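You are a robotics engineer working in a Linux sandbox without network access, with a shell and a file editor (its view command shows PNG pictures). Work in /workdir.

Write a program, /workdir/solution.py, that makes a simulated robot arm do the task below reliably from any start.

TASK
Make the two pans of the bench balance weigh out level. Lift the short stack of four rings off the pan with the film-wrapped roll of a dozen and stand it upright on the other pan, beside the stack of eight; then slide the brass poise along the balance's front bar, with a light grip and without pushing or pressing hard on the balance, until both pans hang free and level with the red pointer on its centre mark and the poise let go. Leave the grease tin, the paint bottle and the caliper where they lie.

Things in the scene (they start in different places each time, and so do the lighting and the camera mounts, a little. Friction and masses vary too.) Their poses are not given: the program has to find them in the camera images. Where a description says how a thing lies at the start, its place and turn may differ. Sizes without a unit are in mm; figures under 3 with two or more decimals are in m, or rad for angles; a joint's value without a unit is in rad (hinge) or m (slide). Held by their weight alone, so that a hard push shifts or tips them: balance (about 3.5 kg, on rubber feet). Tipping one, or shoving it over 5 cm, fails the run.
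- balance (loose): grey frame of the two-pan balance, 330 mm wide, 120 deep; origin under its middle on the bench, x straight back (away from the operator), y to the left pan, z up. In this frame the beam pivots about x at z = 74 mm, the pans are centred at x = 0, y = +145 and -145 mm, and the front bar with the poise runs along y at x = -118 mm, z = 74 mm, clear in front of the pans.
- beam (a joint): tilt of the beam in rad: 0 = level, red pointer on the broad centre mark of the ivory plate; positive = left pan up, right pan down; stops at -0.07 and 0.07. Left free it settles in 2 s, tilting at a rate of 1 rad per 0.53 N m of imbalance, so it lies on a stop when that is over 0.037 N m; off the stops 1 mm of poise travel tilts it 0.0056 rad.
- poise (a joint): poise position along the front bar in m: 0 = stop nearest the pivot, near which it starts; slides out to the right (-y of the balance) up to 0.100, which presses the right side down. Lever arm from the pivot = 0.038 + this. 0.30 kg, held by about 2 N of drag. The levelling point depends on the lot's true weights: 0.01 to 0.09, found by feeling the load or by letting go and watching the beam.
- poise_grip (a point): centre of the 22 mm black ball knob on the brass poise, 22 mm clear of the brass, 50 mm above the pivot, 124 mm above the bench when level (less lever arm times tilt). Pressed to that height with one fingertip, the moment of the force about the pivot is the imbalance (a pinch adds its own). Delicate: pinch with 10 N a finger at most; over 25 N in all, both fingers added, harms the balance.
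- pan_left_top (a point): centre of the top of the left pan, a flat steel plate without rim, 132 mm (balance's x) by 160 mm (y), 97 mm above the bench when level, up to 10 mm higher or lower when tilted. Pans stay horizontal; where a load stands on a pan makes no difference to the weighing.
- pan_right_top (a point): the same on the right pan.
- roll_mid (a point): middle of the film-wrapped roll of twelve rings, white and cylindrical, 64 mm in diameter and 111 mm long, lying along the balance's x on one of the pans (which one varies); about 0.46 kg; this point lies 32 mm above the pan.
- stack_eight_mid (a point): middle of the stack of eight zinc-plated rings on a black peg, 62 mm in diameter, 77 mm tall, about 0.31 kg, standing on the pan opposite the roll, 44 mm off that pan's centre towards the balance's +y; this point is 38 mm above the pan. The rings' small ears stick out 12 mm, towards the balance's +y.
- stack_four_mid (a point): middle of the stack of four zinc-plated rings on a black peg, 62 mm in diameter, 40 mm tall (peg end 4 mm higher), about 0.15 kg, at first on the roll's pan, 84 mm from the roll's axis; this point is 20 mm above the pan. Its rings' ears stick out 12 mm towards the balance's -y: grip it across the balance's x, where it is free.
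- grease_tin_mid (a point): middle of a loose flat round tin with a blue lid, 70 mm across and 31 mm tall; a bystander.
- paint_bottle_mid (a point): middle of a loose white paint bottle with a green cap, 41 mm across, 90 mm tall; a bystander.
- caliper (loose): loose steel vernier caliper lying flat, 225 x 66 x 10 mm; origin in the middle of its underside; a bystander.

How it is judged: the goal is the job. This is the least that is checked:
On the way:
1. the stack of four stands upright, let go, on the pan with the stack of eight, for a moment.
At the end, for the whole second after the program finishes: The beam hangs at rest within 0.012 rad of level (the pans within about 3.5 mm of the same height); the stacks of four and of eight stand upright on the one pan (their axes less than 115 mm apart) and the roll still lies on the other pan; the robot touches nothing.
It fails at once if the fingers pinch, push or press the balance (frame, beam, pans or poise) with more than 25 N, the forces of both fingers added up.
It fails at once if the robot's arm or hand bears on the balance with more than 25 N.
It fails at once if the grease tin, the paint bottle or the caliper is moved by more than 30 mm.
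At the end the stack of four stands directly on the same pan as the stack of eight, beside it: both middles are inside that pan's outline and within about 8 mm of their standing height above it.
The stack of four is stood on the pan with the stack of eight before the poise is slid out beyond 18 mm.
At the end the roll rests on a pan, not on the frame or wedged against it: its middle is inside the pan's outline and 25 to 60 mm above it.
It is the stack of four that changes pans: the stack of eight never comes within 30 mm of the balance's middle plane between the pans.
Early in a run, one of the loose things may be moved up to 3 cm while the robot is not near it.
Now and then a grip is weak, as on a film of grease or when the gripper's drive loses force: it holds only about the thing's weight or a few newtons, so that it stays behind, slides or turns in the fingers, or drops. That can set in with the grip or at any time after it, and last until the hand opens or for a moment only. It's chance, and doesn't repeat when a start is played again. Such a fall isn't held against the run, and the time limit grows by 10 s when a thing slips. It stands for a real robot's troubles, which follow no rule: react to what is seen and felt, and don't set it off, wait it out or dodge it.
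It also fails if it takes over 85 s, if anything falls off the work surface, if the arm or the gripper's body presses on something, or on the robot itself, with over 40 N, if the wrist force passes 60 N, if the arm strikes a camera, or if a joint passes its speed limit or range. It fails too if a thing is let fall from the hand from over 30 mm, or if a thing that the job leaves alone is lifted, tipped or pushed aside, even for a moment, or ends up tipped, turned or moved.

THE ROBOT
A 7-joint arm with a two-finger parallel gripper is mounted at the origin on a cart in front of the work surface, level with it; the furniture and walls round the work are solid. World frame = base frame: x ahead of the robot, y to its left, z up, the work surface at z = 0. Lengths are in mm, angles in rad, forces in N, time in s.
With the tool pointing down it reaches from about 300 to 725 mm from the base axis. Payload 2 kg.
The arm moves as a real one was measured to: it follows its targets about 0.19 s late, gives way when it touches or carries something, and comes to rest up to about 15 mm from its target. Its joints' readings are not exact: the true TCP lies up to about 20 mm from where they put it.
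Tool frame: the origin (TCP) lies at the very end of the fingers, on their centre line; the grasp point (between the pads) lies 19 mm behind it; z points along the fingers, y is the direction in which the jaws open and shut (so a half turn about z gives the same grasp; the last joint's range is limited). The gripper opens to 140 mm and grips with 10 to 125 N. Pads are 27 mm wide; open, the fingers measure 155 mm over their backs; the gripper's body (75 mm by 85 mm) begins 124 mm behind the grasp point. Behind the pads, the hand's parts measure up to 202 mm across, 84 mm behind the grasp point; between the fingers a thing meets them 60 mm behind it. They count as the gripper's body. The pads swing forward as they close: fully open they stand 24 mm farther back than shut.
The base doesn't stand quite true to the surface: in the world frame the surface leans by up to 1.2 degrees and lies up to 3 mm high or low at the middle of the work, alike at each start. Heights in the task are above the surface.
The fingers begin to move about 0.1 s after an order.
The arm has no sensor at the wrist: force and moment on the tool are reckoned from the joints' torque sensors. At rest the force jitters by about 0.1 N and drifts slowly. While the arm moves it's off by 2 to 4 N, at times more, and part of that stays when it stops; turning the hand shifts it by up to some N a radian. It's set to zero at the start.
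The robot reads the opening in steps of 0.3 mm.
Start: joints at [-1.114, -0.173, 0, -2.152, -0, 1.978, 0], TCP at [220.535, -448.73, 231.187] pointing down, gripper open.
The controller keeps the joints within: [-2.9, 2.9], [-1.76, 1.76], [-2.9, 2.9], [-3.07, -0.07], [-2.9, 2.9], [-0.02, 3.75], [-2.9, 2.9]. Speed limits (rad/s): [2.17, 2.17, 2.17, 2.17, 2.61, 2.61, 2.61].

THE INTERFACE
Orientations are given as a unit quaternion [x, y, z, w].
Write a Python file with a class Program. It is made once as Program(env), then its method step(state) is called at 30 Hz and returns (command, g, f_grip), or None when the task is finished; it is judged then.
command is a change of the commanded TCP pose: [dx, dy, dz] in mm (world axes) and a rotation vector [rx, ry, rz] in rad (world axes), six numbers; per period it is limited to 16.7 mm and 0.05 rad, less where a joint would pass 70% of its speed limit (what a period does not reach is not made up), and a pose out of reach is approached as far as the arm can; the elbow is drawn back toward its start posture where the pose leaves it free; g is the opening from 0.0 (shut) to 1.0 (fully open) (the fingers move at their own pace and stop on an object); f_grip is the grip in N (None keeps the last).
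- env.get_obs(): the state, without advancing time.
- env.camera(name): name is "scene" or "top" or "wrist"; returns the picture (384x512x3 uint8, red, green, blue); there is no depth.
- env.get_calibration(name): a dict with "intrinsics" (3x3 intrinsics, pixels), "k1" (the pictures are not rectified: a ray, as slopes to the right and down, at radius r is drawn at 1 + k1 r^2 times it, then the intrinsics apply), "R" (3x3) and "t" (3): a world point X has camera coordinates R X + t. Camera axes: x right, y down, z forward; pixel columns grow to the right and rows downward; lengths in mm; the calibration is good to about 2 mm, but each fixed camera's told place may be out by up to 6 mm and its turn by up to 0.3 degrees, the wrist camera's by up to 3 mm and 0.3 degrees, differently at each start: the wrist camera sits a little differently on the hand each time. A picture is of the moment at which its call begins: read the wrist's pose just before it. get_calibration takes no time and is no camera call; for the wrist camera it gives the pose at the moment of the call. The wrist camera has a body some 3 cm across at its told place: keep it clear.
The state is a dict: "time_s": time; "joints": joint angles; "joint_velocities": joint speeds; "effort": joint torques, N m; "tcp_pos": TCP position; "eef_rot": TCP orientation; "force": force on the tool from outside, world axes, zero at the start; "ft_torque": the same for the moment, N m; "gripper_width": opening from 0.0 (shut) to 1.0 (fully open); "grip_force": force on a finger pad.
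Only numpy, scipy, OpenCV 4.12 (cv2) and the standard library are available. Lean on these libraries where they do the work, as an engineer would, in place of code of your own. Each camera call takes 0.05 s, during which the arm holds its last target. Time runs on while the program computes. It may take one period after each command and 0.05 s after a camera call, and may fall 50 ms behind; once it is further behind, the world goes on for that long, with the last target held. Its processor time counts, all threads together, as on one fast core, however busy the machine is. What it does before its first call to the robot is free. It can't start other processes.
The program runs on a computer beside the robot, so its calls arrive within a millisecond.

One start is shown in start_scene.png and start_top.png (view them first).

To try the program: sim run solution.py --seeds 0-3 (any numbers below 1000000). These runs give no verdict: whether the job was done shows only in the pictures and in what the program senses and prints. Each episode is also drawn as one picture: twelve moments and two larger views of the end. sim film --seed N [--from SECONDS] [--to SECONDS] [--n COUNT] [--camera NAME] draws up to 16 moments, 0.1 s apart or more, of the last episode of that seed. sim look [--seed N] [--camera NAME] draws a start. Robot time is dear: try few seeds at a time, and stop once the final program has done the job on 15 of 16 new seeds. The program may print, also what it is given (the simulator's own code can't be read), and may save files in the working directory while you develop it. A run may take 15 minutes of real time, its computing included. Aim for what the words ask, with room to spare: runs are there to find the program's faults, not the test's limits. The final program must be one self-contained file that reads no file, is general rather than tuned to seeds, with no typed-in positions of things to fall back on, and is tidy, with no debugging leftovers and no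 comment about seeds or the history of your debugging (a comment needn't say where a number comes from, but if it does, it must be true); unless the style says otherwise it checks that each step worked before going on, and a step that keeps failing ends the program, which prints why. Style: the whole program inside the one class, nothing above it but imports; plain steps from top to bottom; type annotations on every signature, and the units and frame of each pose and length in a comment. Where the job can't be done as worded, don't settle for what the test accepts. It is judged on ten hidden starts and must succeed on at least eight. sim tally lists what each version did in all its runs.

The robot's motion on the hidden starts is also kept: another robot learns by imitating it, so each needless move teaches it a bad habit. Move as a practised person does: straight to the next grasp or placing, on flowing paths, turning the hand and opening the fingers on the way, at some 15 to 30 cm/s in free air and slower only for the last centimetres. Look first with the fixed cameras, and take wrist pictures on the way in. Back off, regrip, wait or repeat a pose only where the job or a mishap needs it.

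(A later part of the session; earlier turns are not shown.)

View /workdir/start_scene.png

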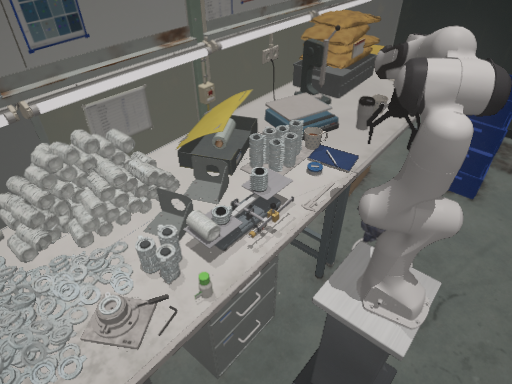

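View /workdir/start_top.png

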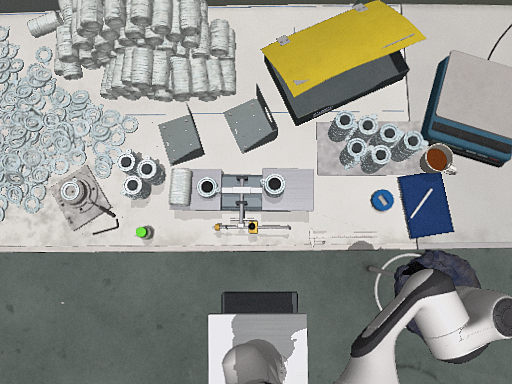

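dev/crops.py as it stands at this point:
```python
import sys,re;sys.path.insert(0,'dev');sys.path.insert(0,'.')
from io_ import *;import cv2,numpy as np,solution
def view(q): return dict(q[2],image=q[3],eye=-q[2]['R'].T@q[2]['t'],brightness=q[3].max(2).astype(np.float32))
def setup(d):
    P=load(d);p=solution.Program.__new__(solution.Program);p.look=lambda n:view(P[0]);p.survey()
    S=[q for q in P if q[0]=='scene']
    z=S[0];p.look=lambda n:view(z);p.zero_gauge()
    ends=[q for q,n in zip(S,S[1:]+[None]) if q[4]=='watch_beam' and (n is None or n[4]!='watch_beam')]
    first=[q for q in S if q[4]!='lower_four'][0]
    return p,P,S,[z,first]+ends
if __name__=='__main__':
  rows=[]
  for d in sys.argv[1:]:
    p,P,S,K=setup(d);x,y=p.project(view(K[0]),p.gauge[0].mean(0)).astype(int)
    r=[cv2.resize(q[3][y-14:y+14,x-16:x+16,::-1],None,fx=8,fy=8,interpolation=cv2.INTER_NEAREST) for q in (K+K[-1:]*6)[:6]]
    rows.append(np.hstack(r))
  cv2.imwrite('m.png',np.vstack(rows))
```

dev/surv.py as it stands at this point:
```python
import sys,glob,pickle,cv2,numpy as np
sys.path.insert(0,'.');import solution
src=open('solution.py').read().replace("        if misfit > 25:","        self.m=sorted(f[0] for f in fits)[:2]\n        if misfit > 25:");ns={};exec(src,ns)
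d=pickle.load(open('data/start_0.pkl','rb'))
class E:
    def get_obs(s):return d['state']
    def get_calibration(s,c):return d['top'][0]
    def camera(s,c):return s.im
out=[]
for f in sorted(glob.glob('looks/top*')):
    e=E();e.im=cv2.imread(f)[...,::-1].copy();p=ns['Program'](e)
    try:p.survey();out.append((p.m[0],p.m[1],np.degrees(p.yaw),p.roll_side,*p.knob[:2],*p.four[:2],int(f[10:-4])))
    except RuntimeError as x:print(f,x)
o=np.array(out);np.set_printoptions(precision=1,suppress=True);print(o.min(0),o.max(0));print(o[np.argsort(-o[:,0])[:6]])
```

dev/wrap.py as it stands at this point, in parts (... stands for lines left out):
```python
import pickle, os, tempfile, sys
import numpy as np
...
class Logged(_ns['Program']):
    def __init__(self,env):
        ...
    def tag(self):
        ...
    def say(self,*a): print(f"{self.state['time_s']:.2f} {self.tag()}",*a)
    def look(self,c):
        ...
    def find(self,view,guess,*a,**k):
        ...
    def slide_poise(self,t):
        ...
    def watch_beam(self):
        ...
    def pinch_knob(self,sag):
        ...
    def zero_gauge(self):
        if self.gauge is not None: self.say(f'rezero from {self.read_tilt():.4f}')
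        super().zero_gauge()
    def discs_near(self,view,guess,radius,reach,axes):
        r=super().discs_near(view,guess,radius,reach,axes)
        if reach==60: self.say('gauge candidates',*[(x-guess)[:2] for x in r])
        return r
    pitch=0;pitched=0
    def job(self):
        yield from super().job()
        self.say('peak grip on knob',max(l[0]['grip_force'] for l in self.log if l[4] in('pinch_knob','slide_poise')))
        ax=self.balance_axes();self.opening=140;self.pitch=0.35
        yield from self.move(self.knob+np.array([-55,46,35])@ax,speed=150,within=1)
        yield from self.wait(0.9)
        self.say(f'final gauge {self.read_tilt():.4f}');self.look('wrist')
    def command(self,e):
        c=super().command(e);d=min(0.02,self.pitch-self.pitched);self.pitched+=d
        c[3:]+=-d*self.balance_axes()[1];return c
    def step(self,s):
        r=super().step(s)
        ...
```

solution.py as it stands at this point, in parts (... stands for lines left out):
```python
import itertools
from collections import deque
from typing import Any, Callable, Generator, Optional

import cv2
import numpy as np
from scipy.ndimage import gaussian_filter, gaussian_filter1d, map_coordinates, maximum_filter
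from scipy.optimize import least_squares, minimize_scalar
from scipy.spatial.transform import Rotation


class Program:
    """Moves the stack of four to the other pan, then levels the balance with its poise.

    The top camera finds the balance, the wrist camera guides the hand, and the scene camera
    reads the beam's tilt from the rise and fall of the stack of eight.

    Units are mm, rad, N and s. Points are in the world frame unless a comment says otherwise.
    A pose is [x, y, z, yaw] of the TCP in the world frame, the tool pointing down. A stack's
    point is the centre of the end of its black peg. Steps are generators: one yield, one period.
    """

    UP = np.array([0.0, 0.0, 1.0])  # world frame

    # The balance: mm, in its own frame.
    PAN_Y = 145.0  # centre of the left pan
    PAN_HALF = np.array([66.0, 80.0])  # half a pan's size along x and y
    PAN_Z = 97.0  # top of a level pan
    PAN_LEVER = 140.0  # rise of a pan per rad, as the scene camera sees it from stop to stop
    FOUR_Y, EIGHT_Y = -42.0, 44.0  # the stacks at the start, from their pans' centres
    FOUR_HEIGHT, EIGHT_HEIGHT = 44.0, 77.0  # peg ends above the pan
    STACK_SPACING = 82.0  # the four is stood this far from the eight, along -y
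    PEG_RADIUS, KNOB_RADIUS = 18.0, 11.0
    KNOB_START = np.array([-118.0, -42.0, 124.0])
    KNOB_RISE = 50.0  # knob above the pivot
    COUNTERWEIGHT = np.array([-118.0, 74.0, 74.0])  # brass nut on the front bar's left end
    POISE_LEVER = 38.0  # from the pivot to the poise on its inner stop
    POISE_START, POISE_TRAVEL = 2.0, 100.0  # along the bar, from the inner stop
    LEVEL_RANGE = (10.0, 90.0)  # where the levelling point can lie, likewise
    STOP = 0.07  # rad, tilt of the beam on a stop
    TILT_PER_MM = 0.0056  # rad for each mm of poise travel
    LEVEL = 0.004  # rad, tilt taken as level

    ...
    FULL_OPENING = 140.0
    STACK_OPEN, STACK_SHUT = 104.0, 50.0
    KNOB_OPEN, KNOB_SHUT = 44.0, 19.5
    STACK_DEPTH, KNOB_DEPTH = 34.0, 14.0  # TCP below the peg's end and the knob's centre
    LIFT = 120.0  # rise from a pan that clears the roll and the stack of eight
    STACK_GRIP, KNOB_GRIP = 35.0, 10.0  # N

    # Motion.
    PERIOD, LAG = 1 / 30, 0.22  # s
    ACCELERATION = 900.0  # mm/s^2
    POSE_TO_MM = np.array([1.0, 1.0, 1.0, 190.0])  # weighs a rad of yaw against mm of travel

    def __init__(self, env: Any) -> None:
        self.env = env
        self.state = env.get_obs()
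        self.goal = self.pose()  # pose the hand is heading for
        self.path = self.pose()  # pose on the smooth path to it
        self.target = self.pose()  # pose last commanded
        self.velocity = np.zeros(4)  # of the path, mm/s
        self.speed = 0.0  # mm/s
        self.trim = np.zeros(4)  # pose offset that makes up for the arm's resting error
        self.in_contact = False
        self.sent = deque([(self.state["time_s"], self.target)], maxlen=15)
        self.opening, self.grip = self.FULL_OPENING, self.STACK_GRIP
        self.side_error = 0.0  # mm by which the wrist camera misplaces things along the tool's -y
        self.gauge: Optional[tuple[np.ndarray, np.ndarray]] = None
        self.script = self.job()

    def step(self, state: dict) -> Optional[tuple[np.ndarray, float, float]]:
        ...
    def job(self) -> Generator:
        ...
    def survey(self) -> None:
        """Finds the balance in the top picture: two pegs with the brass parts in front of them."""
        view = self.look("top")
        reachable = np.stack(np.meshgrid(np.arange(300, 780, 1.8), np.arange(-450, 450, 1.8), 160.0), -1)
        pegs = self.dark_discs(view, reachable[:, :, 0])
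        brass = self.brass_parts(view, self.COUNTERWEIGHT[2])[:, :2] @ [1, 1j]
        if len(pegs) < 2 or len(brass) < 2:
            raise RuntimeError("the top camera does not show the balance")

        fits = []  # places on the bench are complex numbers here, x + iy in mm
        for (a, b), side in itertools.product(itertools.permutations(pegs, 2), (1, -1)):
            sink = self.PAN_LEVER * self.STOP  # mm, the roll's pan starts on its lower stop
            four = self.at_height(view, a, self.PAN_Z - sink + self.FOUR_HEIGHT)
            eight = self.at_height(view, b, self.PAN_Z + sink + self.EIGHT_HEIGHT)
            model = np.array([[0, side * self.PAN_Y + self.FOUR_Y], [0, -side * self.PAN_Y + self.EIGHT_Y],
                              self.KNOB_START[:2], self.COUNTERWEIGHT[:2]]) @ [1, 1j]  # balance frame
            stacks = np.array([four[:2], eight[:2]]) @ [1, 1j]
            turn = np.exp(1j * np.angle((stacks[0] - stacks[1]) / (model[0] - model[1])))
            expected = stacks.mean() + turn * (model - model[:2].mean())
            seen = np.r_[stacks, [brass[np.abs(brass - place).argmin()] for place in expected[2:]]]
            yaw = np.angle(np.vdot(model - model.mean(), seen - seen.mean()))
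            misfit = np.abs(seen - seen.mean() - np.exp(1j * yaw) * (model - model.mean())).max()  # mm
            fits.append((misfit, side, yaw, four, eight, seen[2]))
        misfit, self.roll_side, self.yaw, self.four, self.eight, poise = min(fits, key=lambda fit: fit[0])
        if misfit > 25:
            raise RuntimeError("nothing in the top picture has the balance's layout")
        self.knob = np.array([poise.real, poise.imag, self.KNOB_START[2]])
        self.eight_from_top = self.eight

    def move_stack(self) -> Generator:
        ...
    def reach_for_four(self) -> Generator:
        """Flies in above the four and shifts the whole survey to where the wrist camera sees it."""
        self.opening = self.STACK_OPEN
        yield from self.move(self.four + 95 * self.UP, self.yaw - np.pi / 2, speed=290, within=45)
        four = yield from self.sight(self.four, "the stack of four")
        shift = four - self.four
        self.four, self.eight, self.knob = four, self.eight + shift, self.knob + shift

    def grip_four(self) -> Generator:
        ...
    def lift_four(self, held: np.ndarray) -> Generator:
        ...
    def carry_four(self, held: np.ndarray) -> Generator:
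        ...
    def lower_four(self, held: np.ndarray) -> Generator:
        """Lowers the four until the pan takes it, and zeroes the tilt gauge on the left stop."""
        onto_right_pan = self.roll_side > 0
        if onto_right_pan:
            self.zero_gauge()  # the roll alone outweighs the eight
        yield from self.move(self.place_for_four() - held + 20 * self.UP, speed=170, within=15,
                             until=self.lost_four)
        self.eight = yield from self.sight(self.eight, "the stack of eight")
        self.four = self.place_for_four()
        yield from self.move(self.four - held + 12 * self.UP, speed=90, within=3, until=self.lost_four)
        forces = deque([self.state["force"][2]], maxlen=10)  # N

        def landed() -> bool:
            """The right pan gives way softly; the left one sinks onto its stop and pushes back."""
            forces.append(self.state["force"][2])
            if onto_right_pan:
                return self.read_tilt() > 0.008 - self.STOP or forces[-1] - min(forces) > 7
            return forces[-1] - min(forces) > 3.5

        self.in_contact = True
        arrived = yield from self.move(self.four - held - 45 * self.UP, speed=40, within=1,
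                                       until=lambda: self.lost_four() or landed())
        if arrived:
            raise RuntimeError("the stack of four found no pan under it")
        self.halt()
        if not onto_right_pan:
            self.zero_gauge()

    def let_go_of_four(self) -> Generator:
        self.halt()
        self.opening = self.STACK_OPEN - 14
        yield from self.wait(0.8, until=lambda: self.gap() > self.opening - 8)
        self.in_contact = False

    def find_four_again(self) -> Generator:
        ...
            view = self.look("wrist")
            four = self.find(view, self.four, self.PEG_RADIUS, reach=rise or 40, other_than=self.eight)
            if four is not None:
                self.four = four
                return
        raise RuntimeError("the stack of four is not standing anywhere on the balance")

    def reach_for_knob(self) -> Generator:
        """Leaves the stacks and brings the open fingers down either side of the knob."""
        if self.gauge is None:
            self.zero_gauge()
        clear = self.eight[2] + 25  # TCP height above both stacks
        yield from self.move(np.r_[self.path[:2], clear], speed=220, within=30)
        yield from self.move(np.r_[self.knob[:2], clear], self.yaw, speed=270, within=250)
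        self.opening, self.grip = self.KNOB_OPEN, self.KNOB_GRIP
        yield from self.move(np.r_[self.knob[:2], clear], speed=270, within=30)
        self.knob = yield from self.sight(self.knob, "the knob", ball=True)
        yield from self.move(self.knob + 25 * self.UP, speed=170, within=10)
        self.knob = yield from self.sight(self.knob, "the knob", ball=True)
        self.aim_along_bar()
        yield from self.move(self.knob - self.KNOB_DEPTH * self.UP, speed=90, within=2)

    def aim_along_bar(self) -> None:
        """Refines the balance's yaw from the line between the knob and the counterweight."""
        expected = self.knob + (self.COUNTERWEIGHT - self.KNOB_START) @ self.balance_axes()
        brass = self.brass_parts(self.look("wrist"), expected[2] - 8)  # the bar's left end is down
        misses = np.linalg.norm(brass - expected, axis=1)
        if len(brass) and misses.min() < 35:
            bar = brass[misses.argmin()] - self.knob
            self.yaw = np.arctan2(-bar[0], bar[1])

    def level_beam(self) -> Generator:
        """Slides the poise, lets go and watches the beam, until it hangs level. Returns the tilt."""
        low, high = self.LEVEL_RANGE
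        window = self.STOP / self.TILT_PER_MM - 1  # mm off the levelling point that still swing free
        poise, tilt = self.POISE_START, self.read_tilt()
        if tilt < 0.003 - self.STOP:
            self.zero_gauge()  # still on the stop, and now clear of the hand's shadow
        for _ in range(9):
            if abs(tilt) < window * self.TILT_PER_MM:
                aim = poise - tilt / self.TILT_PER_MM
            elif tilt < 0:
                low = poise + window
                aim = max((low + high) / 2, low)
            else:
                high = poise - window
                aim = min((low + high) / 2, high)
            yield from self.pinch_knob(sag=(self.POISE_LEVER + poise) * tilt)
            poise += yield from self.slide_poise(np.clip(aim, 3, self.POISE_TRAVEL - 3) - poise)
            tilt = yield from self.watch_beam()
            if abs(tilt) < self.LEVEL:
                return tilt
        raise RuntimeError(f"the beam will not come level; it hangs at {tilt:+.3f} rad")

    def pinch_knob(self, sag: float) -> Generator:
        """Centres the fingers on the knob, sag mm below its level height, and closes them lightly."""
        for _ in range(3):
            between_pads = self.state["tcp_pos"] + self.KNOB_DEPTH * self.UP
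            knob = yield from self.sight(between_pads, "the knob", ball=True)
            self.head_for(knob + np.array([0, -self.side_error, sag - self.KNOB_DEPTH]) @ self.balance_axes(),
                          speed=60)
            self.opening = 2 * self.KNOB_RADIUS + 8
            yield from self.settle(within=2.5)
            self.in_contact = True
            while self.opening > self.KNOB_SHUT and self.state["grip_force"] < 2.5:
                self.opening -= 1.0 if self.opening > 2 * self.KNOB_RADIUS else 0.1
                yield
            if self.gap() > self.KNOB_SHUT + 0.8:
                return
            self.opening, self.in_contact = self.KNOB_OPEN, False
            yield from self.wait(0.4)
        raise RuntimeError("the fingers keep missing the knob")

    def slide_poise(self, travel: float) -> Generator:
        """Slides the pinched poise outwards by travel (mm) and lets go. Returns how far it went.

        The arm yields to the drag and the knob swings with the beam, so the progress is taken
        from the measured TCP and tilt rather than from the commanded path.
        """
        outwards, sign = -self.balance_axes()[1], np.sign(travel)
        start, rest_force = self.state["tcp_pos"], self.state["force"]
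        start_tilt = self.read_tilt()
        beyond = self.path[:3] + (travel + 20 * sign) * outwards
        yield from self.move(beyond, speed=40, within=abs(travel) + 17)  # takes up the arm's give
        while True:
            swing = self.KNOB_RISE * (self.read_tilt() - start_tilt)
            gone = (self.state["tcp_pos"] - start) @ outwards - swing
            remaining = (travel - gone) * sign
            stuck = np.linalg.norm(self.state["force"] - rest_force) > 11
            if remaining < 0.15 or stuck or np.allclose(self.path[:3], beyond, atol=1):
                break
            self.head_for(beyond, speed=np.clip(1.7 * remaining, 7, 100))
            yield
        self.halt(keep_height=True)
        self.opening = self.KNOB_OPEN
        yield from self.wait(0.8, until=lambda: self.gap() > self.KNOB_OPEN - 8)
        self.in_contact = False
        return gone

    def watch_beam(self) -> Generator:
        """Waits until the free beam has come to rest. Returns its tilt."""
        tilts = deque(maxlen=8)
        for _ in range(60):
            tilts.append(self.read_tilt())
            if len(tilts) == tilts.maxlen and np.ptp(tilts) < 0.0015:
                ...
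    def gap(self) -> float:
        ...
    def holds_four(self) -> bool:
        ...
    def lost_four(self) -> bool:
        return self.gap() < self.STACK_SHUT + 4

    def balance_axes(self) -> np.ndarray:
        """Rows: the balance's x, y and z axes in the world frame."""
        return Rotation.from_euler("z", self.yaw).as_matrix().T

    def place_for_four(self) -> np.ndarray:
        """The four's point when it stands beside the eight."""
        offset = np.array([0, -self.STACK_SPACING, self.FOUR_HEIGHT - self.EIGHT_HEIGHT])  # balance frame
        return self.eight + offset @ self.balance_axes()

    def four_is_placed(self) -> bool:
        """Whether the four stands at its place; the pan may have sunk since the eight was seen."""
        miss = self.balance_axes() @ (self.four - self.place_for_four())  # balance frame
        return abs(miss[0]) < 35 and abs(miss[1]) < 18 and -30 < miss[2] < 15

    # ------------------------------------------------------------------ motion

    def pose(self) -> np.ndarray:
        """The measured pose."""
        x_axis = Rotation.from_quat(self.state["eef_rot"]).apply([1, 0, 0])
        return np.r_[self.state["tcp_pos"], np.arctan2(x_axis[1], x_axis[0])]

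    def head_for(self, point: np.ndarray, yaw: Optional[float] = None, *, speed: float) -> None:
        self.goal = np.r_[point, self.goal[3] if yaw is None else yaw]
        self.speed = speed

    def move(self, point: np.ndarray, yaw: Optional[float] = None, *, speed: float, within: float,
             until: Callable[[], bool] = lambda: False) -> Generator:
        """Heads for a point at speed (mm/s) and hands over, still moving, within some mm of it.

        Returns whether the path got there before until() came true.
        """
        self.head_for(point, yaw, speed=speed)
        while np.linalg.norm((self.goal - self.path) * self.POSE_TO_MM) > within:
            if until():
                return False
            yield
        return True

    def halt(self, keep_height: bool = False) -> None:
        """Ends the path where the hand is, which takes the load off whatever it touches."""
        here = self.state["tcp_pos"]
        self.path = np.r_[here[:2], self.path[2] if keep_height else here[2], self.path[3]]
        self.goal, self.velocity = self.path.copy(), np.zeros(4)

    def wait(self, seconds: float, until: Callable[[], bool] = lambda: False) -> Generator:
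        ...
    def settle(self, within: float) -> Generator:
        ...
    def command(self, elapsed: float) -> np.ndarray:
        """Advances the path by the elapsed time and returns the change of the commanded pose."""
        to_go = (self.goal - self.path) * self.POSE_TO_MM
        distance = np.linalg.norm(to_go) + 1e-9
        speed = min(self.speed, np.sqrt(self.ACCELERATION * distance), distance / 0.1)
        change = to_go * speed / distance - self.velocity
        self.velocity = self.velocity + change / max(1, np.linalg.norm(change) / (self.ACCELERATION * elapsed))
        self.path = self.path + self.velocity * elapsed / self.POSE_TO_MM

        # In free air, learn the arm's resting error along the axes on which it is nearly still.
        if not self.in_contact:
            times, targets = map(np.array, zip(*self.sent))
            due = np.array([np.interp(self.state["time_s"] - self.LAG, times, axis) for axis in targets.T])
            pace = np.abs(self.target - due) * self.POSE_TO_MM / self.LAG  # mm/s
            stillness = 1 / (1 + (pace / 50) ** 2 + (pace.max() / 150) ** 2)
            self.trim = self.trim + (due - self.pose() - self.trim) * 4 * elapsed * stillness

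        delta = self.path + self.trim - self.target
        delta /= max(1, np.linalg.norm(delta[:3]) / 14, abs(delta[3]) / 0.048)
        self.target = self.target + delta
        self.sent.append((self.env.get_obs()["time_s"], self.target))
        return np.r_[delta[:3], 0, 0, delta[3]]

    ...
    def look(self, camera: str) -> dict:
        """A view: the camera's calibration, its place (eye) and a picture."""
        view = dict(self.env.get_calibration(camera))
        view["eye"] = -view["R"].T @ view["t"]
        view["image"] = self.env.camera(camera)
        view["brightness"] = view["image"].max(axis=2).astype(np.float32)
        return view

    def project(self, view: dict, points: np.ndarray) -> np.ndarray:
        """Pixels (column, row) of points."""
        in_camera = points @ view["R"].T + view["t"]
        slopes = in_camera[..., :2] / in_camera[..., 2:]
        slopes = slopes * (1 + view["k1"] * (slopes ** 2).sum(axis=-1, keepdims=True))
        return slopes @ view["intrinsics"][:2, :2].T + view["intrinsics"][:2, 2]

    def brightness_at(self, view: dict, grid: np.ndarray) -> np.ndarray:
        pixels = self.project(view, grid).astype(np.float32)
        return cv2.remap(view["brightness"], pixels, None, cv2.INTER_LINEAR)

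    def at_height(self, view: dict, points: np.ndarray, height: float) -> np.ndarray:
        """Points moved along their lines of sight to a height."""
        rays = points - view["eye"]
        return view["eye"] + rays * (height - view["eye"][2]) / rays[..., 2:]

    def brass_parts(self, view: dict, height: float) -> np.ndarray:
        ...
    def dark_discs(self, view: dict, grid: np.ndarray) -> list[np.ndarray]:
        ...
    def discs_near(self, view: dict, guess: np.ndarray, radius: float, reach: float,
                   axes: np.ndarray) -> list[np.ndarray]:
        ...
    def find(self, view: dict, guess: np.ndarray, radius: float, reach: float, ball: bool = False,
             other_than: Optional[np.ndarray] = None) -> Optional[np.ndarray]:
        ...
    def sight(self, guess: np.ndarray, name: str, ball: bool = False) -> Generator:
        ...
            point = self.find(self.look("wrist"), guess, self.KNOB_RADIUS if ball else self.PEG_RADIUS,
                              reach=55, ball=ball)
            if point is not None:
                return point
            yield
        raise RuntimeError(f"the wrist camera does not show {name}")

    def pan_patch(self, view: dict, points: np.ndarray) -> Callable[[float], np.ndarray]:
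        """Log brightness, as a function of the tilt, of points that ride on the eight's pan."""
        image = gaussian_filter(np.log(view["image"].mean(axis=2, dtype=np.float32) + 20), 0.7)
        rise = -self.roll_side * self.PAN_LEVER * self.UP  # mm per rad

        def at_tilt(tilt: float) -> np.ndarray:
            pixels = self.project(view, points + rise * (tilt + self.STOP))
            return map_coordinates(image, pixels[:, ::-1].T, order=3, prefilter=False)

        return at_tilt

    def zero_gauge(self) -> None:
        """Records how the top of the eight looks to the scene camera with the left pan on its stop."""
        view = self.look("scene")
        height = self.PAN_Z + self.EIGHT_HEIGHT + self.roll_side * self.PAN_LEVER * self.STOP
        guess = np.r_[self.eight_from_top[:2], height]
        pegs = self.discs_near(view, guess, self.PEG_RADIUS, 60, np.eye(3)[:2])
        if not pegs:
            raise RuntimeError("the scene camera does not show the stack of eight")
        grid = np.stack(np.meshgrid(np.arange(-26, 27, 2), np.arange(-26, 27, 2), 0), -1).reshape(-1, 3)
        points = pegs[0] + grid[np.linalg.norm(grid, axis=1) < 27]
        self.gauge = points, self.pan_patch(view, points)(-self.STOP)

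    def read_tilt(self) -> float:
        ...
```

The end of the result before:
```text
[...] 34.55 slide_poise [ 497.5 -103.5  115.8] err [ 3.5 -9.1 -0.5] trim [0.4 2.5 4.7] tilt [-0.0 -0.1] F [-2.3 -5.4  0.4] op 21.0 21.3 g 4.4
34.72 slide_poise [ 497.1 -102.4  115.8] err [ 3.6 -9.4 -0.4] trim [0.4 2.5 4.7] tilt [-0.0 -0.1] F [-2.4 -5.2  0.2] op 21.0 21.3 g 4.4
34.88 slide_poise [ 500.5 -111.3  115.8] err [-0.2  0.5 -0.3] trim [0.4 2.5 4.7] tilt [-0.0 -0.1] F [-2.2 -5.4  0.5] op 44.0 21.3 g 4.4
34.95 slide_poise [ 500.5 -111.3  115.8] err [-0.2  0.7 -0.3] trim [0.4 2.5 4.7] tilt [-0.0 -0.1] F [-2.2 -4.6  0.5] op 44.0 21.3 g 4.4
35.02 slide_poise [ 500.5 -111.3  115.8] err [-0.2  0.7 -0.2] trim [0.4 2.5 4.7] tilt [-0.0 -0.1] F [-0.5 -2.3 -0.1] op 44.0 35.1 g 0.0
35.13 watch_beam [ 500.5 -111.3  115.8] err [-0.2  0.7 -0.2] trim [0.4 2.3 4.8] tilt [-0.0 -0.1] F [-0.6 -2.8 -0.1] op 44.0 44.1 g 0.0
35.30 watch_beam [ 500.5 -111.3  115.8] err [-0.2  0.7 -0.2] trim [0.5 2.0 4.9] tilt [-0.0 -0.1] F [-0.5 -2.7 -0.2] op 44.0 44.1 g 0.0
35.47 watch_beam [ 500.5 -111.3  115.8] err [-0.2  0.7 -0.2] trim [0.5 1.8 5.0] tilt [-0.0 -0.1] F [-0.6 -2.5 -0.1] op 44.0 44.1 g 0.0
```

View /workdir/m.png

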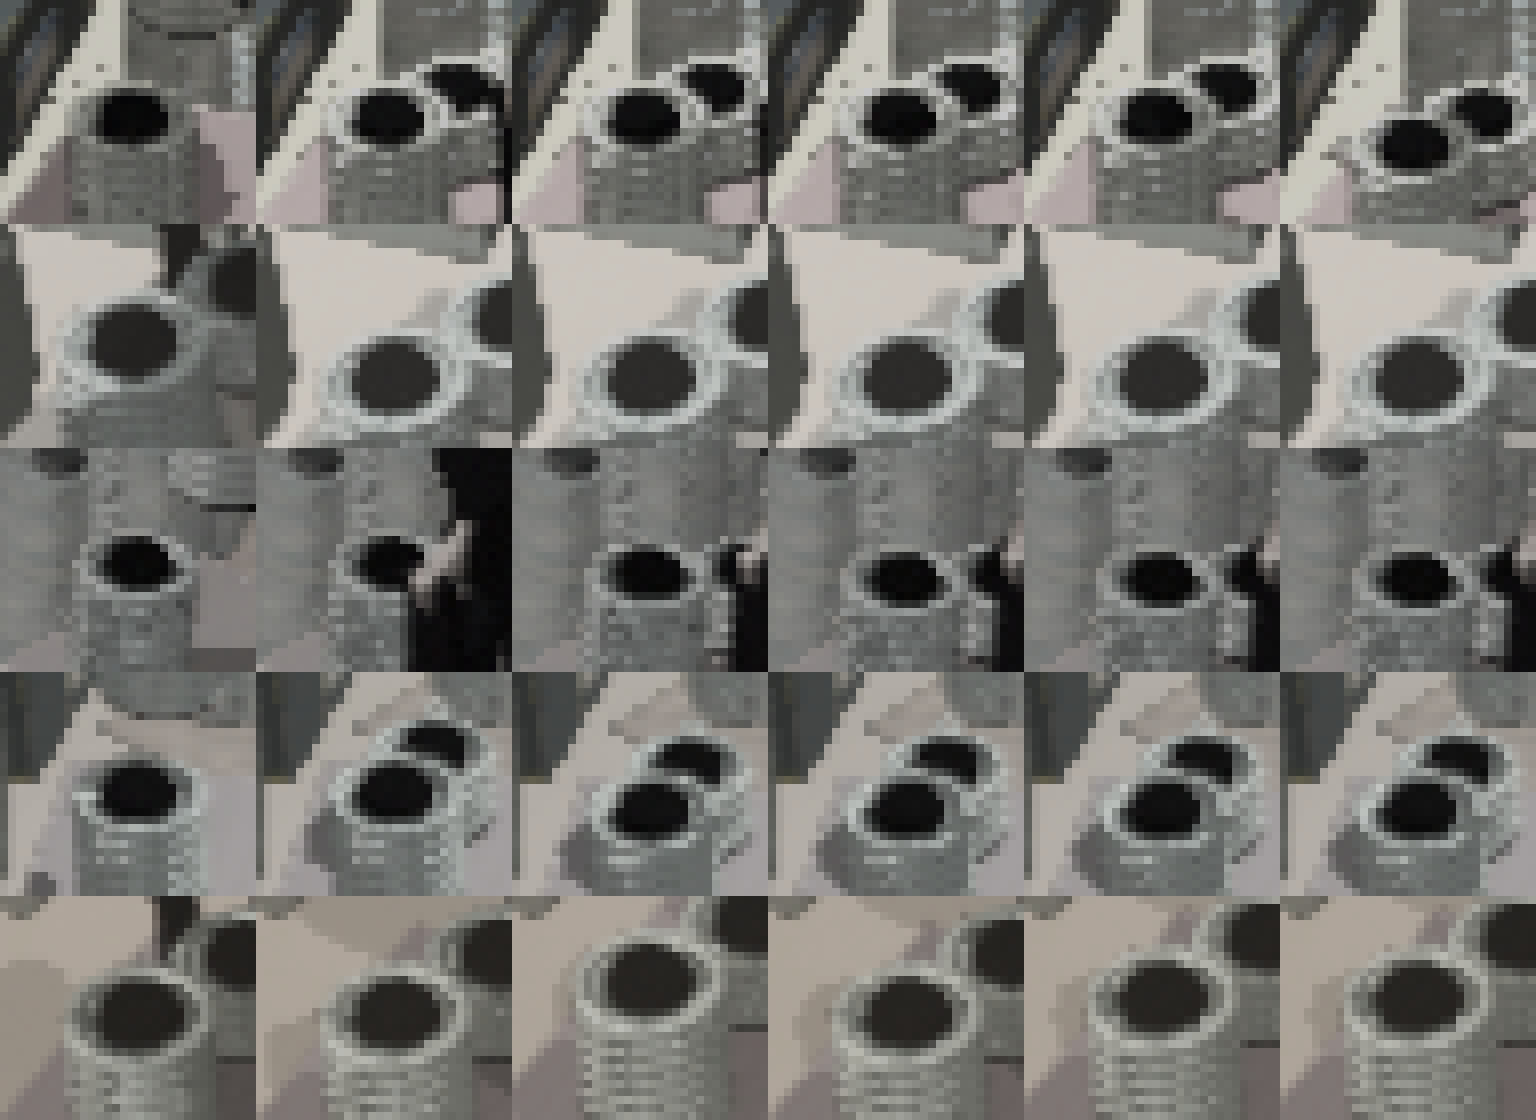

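```bash
cd /workdir; cat > dev/ik.py <<'E'
import numpy as np
from scipy.spatial.transform import Rotation as R
from scipy.optimize import least_squares
a=[0,0,0,82.5,-82.5,0,88];d=[333,0,316,0,384,0,0];al=np.array([0,-1,1,1,-1,1,1])*np.pi/2
def fk(q,L):
    T=np.eye(4)
    for i in range(7):
        A=np.eye(4);A[:3,:3]=(R.from_euler('x',al[i])*R.from_euler('z',q[i])).as_matrix();A[:3,3]=[a[i],-np.sin(al[i])*d[i],np.cos(al[i])*d[i]];T=T@A
    return T[:3,3]+T[:3,2]*L,T[:3,:3]
q0=[-1.114,-0.173,0,-2.152,0,1.978,0];L=fk(q0,0)[0][2]-231.2;print(L,fk(q0,L))
np.set_printoptions(precision=2,suppress=True)
for p,y in (([467,-33,165],22),([375,-80,115],0),([365,-30,115],10),([365,30,115],30),([375,-180,115],-10)):
  for pit in (15,20,24):
    Rg=R.from_euler('ZYX',[y,-pit,180],degrees=True)
    def f(q):
        P,M=fk(q,L);return np.r_[P-p,300*(R.from_matrix(M)*Rg.inv()).as_rotvec(),(q[2]+.15)*10]
    print(p,y,pit,least_squares(f,[0,-.4,0,-2.7,0,2.5,0]).x)
E
python3 dev/ik.py; cat > dev/rect.py <<'E'
import sys;sys.path.insert(0,'dev')
from crops import *
log,pics=pickle.load(open('data/p1.pkl','rb'))
w=[q for q in pics if q[0]=='wrist'];p=solution.Program.__new__(solution.Program);p.yaw=np.radians(22.5);ax=p.balance_axes();out=[]
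for i in (7,8):
    v=view(w[i]);k=p.find(v,np.array([476,-37,128.]),11,30,True);o=k-np.array([-118,-45,121])@ax;print(k,ax@(v['eye']-o))
    g=np.stack(np.meshgrid(-97,np.arange(50,-50,-.125),np.arange(70,-10,-.125),indexing='ij'),-1)[0].transpose(1,0,2)
    out.append(cv2.remap(v['image'],p.project(v,o+g@ax).astype(np.float32),None,cv2.INTER_CUBIC)[...,::-1])
cv2.imwrite('m.png',np.hstack(out))
E
python3 dev/rect.py
```

View /workdir/m.png

```text
350.48471652587665 (array([ 220.41423943, -448.48410108,  231.20017524]), array([[ 4.41074954e-01, -8.97470161e-01, -4.41075101e-04],
       [-8.97469713e-01, -4.41075174e-01,  8.97470012e-04],
       [-9.99999833e-04,  5.56018904e-16, -9.99999500e-01]]))
[467, -33, 165] 22 15 [ 0.01 -0.42 -0.15 -2.64  0.11  2.46 -0.59]
[467, -33, 165] 22 20 [-0.01 -0.47 -0.15 -2.73  0.2   2.55 -0.69]
[467, -33, 165] 22 24 [-0.02 -0.51 -0.15 -2.79  0.29  2.63 -0.78]
[375, -80, 115] 0 15 [-0.13 -0.66 -0.15 -2.98 -0.05  2.58 -0.22]
[375, -80, 115] 0 20 [-0.15 -0.74 -0.15 -3.07 -0.01  2.68 -0.27]
[375, -80, 115] 0 24 [-0.17 -0.79 -0.15 -3.14  0.03  2.76 -0.33]
[365, -30, 115] 10 15 [-0.02 -0.73 -0.15 -3.02 -0.03  2.54 -0.29]
[365, -30, 115] 10 20 [-0.05 -0.82 -0.15 -3.11  0.01  2.63 -0.35]
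[365, -30, 115] 10 24 [-0.07 -0.89 -0.15 -3.18  0.07  2.69 -0.42]
[365, 30, 115] 30 15 [ 0.12 -0.71 -0.15 -3.    0.06  2.52 -0.58]
[365, 30, 115] 30 20 [ 0.08 -0.78 -0.15 -3.08  0.15  2.59 -0.68]
[365, 30, 115] 30 24 [ 0.06 -0.84 -0.15 -3.14  0.25  2.64 -0.78]
[375, -180, 115] -10 15 [-0.36 -0.52 -0.15 -2.88  0.02  2.61 -0.34]
[375, -180, 115] -10 20 [-0.38 -0.58 -0.15 -2.97  0.08  2.72 -0.41]
[375, -180, 115] -10 24 [-0.38 -0.62 -0.15 -3.04  0.16  2.81 -0.49]
[475.56553132 -38.05276775 127.78322892] [-277.29156202  -29.31679026  341.5153143 ]
[472.85146739 -39.73985292 127.11447206] [-278.69697075 -104.29649975  339.33797828]
```

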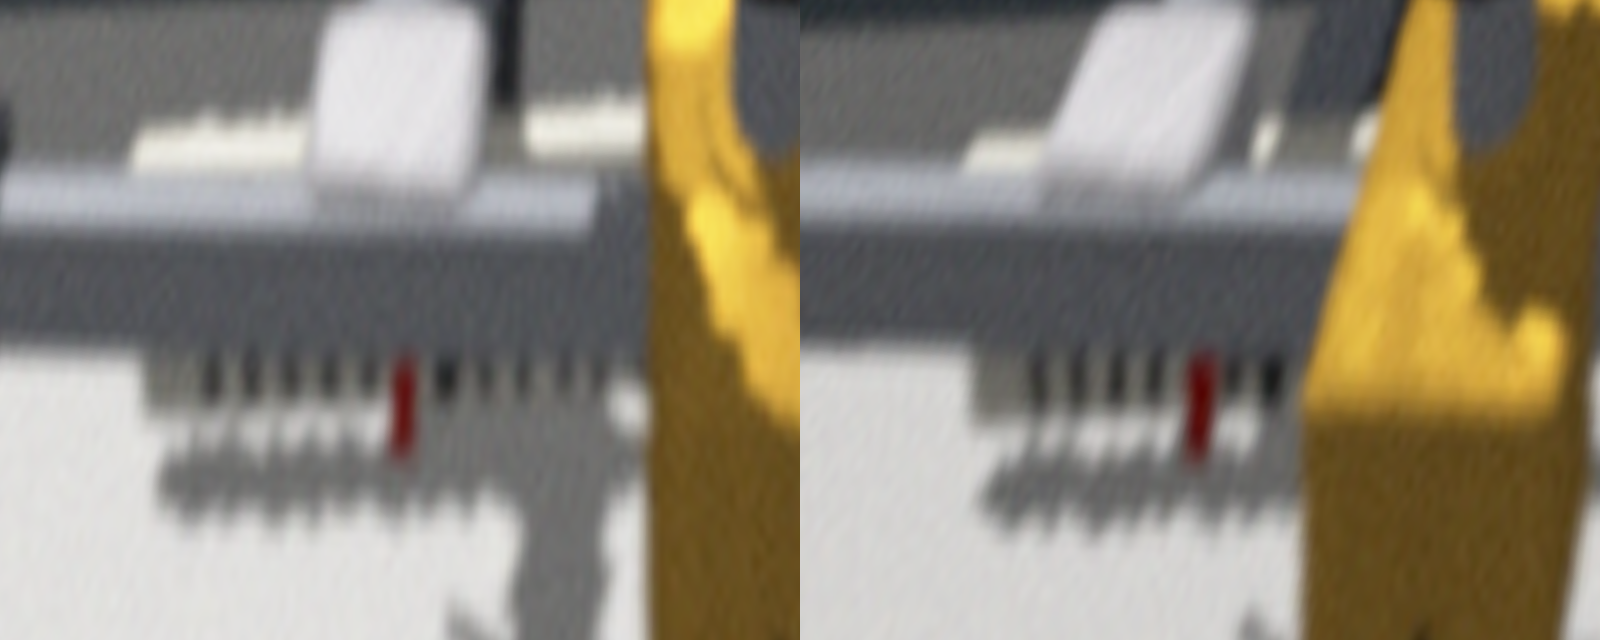

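```bash
cd /workdir; cat >> dev/surv.py <<'E'
print(np.sort(np.hypot(o[:,4],o[:,5]))[:25]); print(o[np.argsort(np.hypot(o[:,4],o[:,5]))[:6]])
E
python3 dev/surv.py | tail -9; cat > dev/ik2.py <<'E'
src=open('dev/ik.py').read().split('for p,y in')[0];exec(src)
for r in (370,385,400,415,430):
  row=[]
  for az,y in ((-.2,0),(-.2,15),(0,30),(-.4,-10)):
    p=[r*np.cos(az),r*np.sin(az),112]
    def f(x):
        P,M=fk(x[:7],L);Rg=R.from_euler('ZYX',[y,-x[7],180],degrees=True);return np.r_[P-p,300*(R.from_matrix(M)*Rg.inv()).as_rotvec(),(x[2]+.1)*10,(x[3]+3.0)*100]
    row.append(least_squares(f,[0,-.4,0,-2.7,0,2.5,0,15]).x[7])
  print(r,np.array(row))
E
python3 dev/ik2.py | tail -5
```

```text
[410.7 413.3 415.3 419.4 419.4 422.4 422.8 423.  424.  424.3 425.1 425.5
 426.5 426.9 428.3 428.8 429.  430.5 431.4 431.8 432.2 432.5 433.  434.
 434.4]
[[   3.7   33.    -7.5    1.   391.7 -123.7  526.     6.8  110. ]
 [   5.1   35.3   -8.1   -1.   411.9  -33.8  511.2 -193.9  141. ]
 [   4.2   66.     5.9   -1.   376.8 -174.5  511.2 -306.2  156. ]
 [   1.8   80.1   -2.1    1.   418.9  -20.1  542.5  121.   142. ]
 [   8.4   78.1    2.3   -1.   416.9  -45.9  535.2 -181.   173. ]
 [   8.4   60.1   24.5   -1.   418.6   56.7  584.9  -13.4  158. ]]
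370 [14.   15.75 16.52 14.09]
385 [16.22 18.44 19.44 16.33]
400 [18.5  21.36 22.73 18.64]
415 [20.87 24.74 26.8  21.05]
430 [23.38 29.51 34.95 23.62]
```

```bash
cd /workdir; python3 - <<'E'
s=open('solution.py').read()
def rep(a,b):
    global s
    assert s.count(a)==1,a
    s=s.replace(a,b)
def cut(a,b,new=''):
    global s
    i=s.index(a);j=s.index(b,i) if b else len(s);s=s[:i]+new+s[j:]
rep("gaussian_filter, gaussian_filter1d, map_coordinates, maximum_filter","gaussian_filter1d, grey_closing, maximum_filter")
rep("least_squares, minimize_scalar","least_squares")
cut("    The top camera finds",'    """\n\n    UP','''    The top camera finds the balance. The wrist camera guides the hand and reads the beam's
    tilt from the red pointer and its scale.

    Units are mm, rad, N and s. Points are in the world frame unless a comment says otherwise.
    A pose is [x, y, z, yaw, pitch] of the TCP in the world frame: at pitch 0 the tool points
    down, and pitch swings the fingers towards the tool's x. A stack's point is the centre of the
    end of its black peg. Steps are generators, and each yield lets one control period pass.
''')
rep("""    PAN_HALF = np.array([66.0, 80.0])  # half a pan's size along x and y
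    PAN_Z = 97.0  # top of a level pan
    PAN_LEVER = 140.0  # rise of a pan per rad, as the scene camera sees it from stop to stop
""","""    PAN_Z, PAN_SWING = 97.0, 10.0  # top of a level pan, and its rise or fall to a stop
""")
rep("""    POISE_LEVER""" if False else "    POISE_LEVER = 38.0","""    POINTER_X, POINTER_LENGTH = -100.0, 57.0  # the pointer hangs down from the pivot's axis
    SCALE_X, TICK_PITCH = -92.0, 5.0  # face of the ivory plate, and the spacing of its marks
    POISE_LEVER = 38.0""")
rep("""np.array([1.0, 1.0, 1.0, 190.0])  # weighs a rad of yaw against mm of travel""","""np.array([1.0, 1.0, 1.0, 200.0, 200.0])  # weighs a rad of turn against mm of travel""")
rep("self.velocity = np.zeros(4)  # of","self.velocity = np.zeros(5)  # of")
rep("self.trim = np.zeros(4)","self.trim = np.zeros(5)")
rep("        self.gauge: Optional[tuple[np.ndarray, np.ndarray]] = None\n","")
rep("""            sink = self.PAN_LEVER * self.STOP  # mm, the roll's pan starts on its lower stop
            four = self.at_height(view, a, self.PAN_Z - sink + self.FOUR_HEIGHT)
            eight = self.at_height(view, b, self.PAN_Z + sink + self.EIGHT_HEIGHT)
""","""            four = self.at_height(view, a, self.PAN_Z - self.PAN_SWING + self.FOUR_HEIGHT)
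            eight = self.at_height(view, b, self.PAN_Z + self.PAN_SWING + self.EIGHT_HEIGHT)
""")
rep("        self.eight_from_top = self.eight\n","")
rep("""self.four + 95 * self.UP, self.yaw - np.pi / 2, speed""","""self.four + 95 * self.UP, (self.yaw - np.pi / 2, 0), speed""")
cut('''        """Lowers the four until''',"        yield from self.move(self.place_for_four() - held + 20",'''        """Lowers the four until the pan takes it."""
''')
cut("        forces = deque([self","        self.in_contact = True\n        arrived",'''        forces = deque([self.state["force"][2]], maxlen=8)  # N
        heights = []  # mm, of the eight

        def landed() -> bool:
            """The left pan sinks onto its stop and pushes back; the right one is seen to give way."""
            forces.append(self.state["force"][2])
            if self.roll_side > 0:
                eight = self.find(self.look("wrist"), self.eight, self.PEG_RADIUS, reach=15)
                if eight is not None:
                    heights.append(eight[2])
            return forces[-1] - min(forces) > 4 or bool(heights) and heights[-1] < max(heights) - 2

''')
rep("""        self.halt()
        if not onto_right_pan:
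            self.zero_gauge()
""","")
cut("    def reach_for_knob","    def aim_along_bar",'''    def reach_for_knob(self) -> Generator:
        """Leaves the stacks and brings the open fingers down either side of the knob."""
        # The hand leans back, as far as the elbow allows, so that its camera sees under the bar.
        turn = (self.yaw, np.interp(np.linalg.norm(self.knob[:2]), (385, 430), (0.29, 0.40)))
        clear = self.eight[2] + 25  # TCP height above both stacks
        above = np.r_[self.knob[:2], clear] - 20 * self.balance_axes()[0]
        yield from self.move(np.r_[self.path[:2], clear], speed=220, within=30)
        yield from self.move(above, turn, speed=280, within=280)
        self.opening, self.grip = self.KNOB_OPEN, self.KNOB_GRIP
        yield from self.move(above, speed=280, within=30)
        self.knob = yield from self.sight(self.knob, "the knob", ball=True)
        yield from self.move(self.knob - 25 * self.finger_axis(), speed=170, within=10)
        self.knob = yield from self.sight(self.knob, "the knob", ball=True)
        self.aim_along_bar()
        yield from self.move(self.knob + self.KNOB_DEPTH * self.finger_axis(), speed=90, within=2)

''')
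rep("""        poise, tilt = self.POISE_START, self.read_tilt()
        if tilt < 0.003 - self.STOP:
            self.zero_gauge()  # still on the stop, and now clear of the hand's shadow
""","""        self.pivot = self.knob - self.knob_from_pivot(self.POISE_START, -self.STOP) @ self.balance_axes()
        poise, tilt = self.POISE_START, self.read_tilt()
""")
rep("""            between_pads = self.state["tcp_pos"] + self.KNOB_DEPTH * self.UP
            knob = yield from self.sight(between_pads, "the knob", ball=True)
            self.head_for(knob + np.array([0, -self.side_error, sag - self.KNOB_DEPTH]) @ self.balance_axes(),
                          speed=60)
""","""            depth = self.KNOB_DEPTH * self.finger_axis()
            knob = yield from self.sight(self.state["tcp_pos"] - depth, "the knob", ball=True)
            self.head_for(knob + depth + np.array([0, -self.side_error, sag]) @ self.balance_axes(), speed=60)
""")
rep("remaining < 0.15 or","remaining < 0.5 or")
rep("np.clip(1.7 * remaining, 7, 100)","np.clip(1.7 * remaining, 6, 100)")
rep("within=abs(travel) + 17)","within=abs(travel) + 16.5)")
rep("""    def place_for_four""",'''    def finger_axis(self) -> np.ndarray:
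        """The direction in which the fingers point at the goal."""
        return self.orientation(self.goal).apply(self.UP)

    def knob_from_pivot(self, poise: float, tilt: float) -> np.ndarray:
        """Offset of the knob from the beam's pivot, in the balance's frame."""
        level = [self.KNOB_START[0], -self.POISE_LEVER - poise, self.KNOB_RISE]
        return Rotation.from_euler("x", tilt).apply(level)

    def place_for_four''')
cut("    def pose(self)","    def move(",'''    def pose(self) -> np.ndarray:
        """The measured pose."""
        yaw, pitch, _ = Rotation.from_quat(self.state["eef_rot"]).as_euler("ZYX")
        return np.r_[self.state["tcp_pos"], yaw, -pitch]

    def orientation(self, pose: np.ndarray) -> Rotation:
        return Rotation.from_euler("ZYX", [pose[3], -pose[4], np.pi])

    def head_for(self, point: np.ndarray, turn: Optional[tuple] = None, *, speed: float) -> None:
        """Sets the goal: a point, and its (yaw, pitch) if they change. The speed is in mm/s."""
        self.goal = np.r_[point, self.goal[3:] if turn is None else turn]
        self.speed = speed

''')
rep("def move(self, point: np.ndarray, yaw: Optional[float] = None,","def move(self, point: np.ndarray, turn: Optional[tuple] = None,")
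rep("self.head_for(point, yaw, speed=speed)","self.head_for(point, turn, speed=speed)")
rep("here[2], self.path[3]]","here[2], self.path[3:]]")
rep("self.path.copy(), np.zeros(4)","self.path.copy(), np.zeros(5)")
rep("""abs(delta[3]) / 0.048)
        self.target""","""np.linalg.norm(delta[3:]) / 0.048)
        turn = self.orientation(self.target + delta) * self.orientation(self.target).inv()
        self.target""")
rep("np.r_[delta[:3], 0, 0, delta[3]]","np.r_[delta[:3], turn.as_rotvec()]")
rep("""    def brightness_at(self, view: dict, grid: np.ndarray) -> np.ndarray:
        pixels = self.project(view, grid).astype(np.float32)
        return cv2.remap(view["brightness"], pixels, None, cv2.INTER_LINEAR)
""","""    def colours_at(self, view: dict, grid: np.ndarray) -> np.ndarray:
        \"\"\"Red, green and blue of the picture at a grid of points.\"\"\"
        pixels = self.project(view, grid).astype(np.float32)
        return cv2.remap(view["image"], pixels, None, cv2.INTER_LINEAR).astype(np.float32)

    def brightness_at(self, view: dict, grid: np.ndarray) -> np.ndarray:
        return self.colours_at(view, grid).max(axis=-1)
""")
rep("""        view["brightness"] = view["image"].max(axis=2).astype(np.float32)
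""","")
cut("    def pan_patch",None,'''    def front_view(self, view: dict, x: float, ys: np.ndarray, zs: np.ndarray) -> np.ndarray:
        """Colours [z, y] on an upright plane; x, ys and zs are from the pivot, in the balance's frame."""
        grid = np.stack(np.broadcast_arrays(x, ys, zs[:, None]), -1)
        return self.colours_at(view, self.pivot + grid @ self.balance_axes())

    def read_tilt(self) -> float:
        """The beam's tilt (rad, positive with the left pan up) from a wrist picture of the pointer."""
        view = self.look("wrist")
        step = 0.2  # mm; all lengths here are from the pivot, in the balance's frame
        ys, zs = np.arange(-45, 45, step), np.arange(-85, -25, 0.5)

        # The pointer: its tip, and its place a little above the tip.
        redness = self.front_view(view, self.POINTER_X, ys, zs) @ [1, -2, 1]
        redness = np.clip(redness - 0.5 * redness.max(), 0, None) if redness.max() > 30 else None
        if redness is None:
            raise RuntimeError("the wrist camera does not show the red pointer")
        tip = zs[redness.any(axis=1)].min()
        rows = (zs > tip + 1) & (zs < tip + 9)
        pointer = np.average(ys, weights=redness[rows].sum(axis=0))

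        # The scale: how much darker than the ivory each place is, leaving out what hides it.
        band = self.front_view(view, self.SCALE_X, ys, tip + np.arange(-4, 0.1, 0.5)).mean(axis=0)
        grey = band.mean(axis=1)
        darkness = 1 - grey / grey_closing(grey, int(self.TICK_PITCH / step))
        coloured = np.ptp(band, axis=1) > 0.3 * band.max(axis=1)
        seen = ~maximum_filter(coloured, int(2 / step))

        # The centre mark: where a comb of thirteen marks, the middle one broad, fits best.
        centres = pointer + np.arange(-7, 7, 0.05)
        offsets = ys[seen] - centres[:, None]
        index = np.clip(np.round(offsets / self.TICK_PITCH), -6, 6)
        combs = np.exp(-((offsets - index * self.TICK_PITCH) / 1.1) ** 2) * np.where(index == 0, 1.8, 1)
        fits = np.corrcoef(darkness[seen], combs)[0, 1:]
        if fits.max() < 0.5:
            raise RuntimeError("the wrist camera does not show the pointer's scale")
        return float(pointer - centres[fits.argmax()]) / (self.POINTER_LENGTH - 5)
''')
open('solution.py','w').write(s)
s=open('dev/wrap.py').read()
cut("    def zero_gauge","    def step(",'''    def job(self):
        yield from super().job()
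        self.say('peak grip on knob',max(l[0]['grip_force'] for l in self.log if l[4] in('pinch_knob','slide_poise')),'min q4',min(l[0]['joints'][3] for l in self.log))
    def read_tilt(self):
        try: return super().read_tilt()
        finally: self.pics[-1]+=((self.pivot,self.yaw),)
''')
open('dev/wrap.py','w').write(s)
E
cat > dev/t3.py <<'E'
import sys;sys.path.insert(0,'dev')
from crops import *
log,pics=pickle.load(open('data/p1.pkl','rb'))
ns={};exec(open('solution.py').read().replace("        if fits.max() < 0.5:","        print(tip,pointer,fits.max(),fits[abs(centres-centres[fits.argmax()])>2].max())\n        if fits.max() < 0.5:"),ns)
w=[q for q in pics if q[0]=='wrist'];p=ns['Program'].__new__(ns['Program']);p.yaw=np.radians(22.5);ax=p.balance_axes()
import time
for i in (7,8):
    v=view(w[i]);k=p.find(v,np.array([476,-37,128.]),11,30,True);p.pivot=k-p.knob_from_pivot(2,.07)@ax;p.look=lambda n:v
    t=time.time();print(p.read_tilt(),time.time()-t)
E
python3 dev/t3.py
```

```text
-55.0 0.6840406144239765 0.9046201846964176 0.8228267089263666
0.08173076923076941 0.01727581024169922
-55.0 -0.1206063593782136 0.9189031504925529 0.698890595436853
0.09326923076923091 0.014092683792114258
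```

```bash
cd /workdir; sed -i 's/POINTER_X, POINTER_LENGTH = -100.0, 57.0/POINTER_X, POINTER_LENGTH = -101.0, 62.0/; s/SCALE_X, TICK_PITCH = -92.0/SCALE_X, TICK_PITCH = -91.6/; s/np.arange(-4, 0.1, 0.5)/np.arange(-6, -1.9, 0.5)/' solution.py; python3 dev/t3.py; sim run dev/wrap.py --seeds 5-6 | tee /tmp/o
cat > dev/front.py <<'E'
import sys,re;sys.path.insert(0,'dev')
from crops import *
def keys(d):
    P=[q for q in load(d) if len(q)>5]
    return [P[0]]+[q for q,n in zip(P,P[1:]+[None]) if q[4]=='watch_beam' and (n is None or n[4]!='watch_beam')]
if __name__=='__main__':
  rows=[];p=solution.Program.__new__(solution.Program)
  for d in sys.argv[1:]:
    K=keys(d);r=[]
    for q in (K[:3]+K[-1:]*4)[:4]:
        p.pivot,p.yaw=q[5];r.append(p.front_view(view(q),p.SCALE_X,np.arange(45,-45,-.23),np.arange(-35,-85,-.23)).astype(np.uint8)[...,::-1])
    rows.append(np.hstack(r))
  cv2.imwrite('m.png',np.vstack(rows))
E
python3 dev/front.py $(grep -oP 'saved \K\S+' /tmp/o)
```

View /workdir/m.png

```text
-53.0 0.5263239875395878 0.8991762763282732 0.8244151577481821
0.07105263157894755 0.018427371978759766
-53.0 -0.6970837253051089 0.8799292052847513 0.6980100056744847
0.07280701754385982 0.013422250747680664
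seed 5: ran (29.48 s, 0.07 s of it while the program computed)
  peaks (forces smoothed over 0.04 s; joint_speed as a share of its limit): {'wrist_N': 7.59, 'joint_speed': 0.54}
  printed:
    2.32 reach_for_four find [552.9 117.5 140.1] [ 11.7 -11.1   9.1]
    10.33 pinch_knob sag -2.0 side_err 1.4
    10.33 pinch_knob find [482.2 -44.9 131.2] [  9.4   0.9 -11.1]
    12.88 slide_poise slide 8.93 gone 8.75
    15.38 watch_beam    tilt -0.0503 = -8.98 mm
    15.38 pinch_knob sag -2.5 side_err 1.4
    18.53 slide_poise slide 8.98 gone 8.62
    20.37 watch_beam    tilt -0.0503 = -8.98 mm
    20.37 pinch_knob sag -2.9 side_err 1.4
    23.02 slide_poise slide 8.98 gone 8.65
    Stopped: the beam does not come to rest
    saved runr39py7ne side 1 yaw 17.7
seed 6: ran (42.0 s)
  peaks (forces smoothed over 0.04 s; joint_speed as a share of its limit): {'wrist_N': 7.4, 'joint_speed': 0.44}
  printed:
    2.12 reach_for_four find [566.   28.8 143. ] [  8.4 -13.7  12. ]
    10.10 pinch_knob sag -2.1 side_err 1.6
    10.10 pinch_knob find [433.9 -95.  136.8] [  8.2   1.8 -13.2]
    12.70 slide_poise slide 9.40 gone 8.92
    13.53 watch_beam    tilt -0.0523 = -9.35 mm
    13.53 pinch_knob sag -2.6 side_err 1.6
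    16.18 slide_poise slide 9.35 gone 8.92
    18.02 watch_beam    tilt -0.0541 = -9.66 mm
    18.02 pinch_knob sag -3.1 side_err 1.6
    21.57 slide_poise slide 9.66 gone 9.45
    23.82 watch_beam    tilt -0.0538 = -9.61 mm
    23.82 pinch_knob sag -3.6 side_err 1.6
    26.30 slide_poise slide 9.61 gone 9.47
    29.72 watch_beam    tilt -0.0556 = -9.92 mm
    29.72 pinch_knob sag -4.3 side_err 1.6
    32.12 slide_poise slide 9.92 gone 9.72
    33.12 watch_beam    tilt -0.0538 = -9.61 mm
    33.12 pinch_knob sag -4.7 side_err 1.6
    35.60 slide_poise slide 9.61 gone 9.28
    Stopped: the beam does not come to rest
    saved run2387vfwa side 1 yaw -2.2
seed 5 drawn, picture: /workdir/pics/film_28_5.png
seed 6 drawn, picture: /workdir/pics/film_28_6.png
2 run
```

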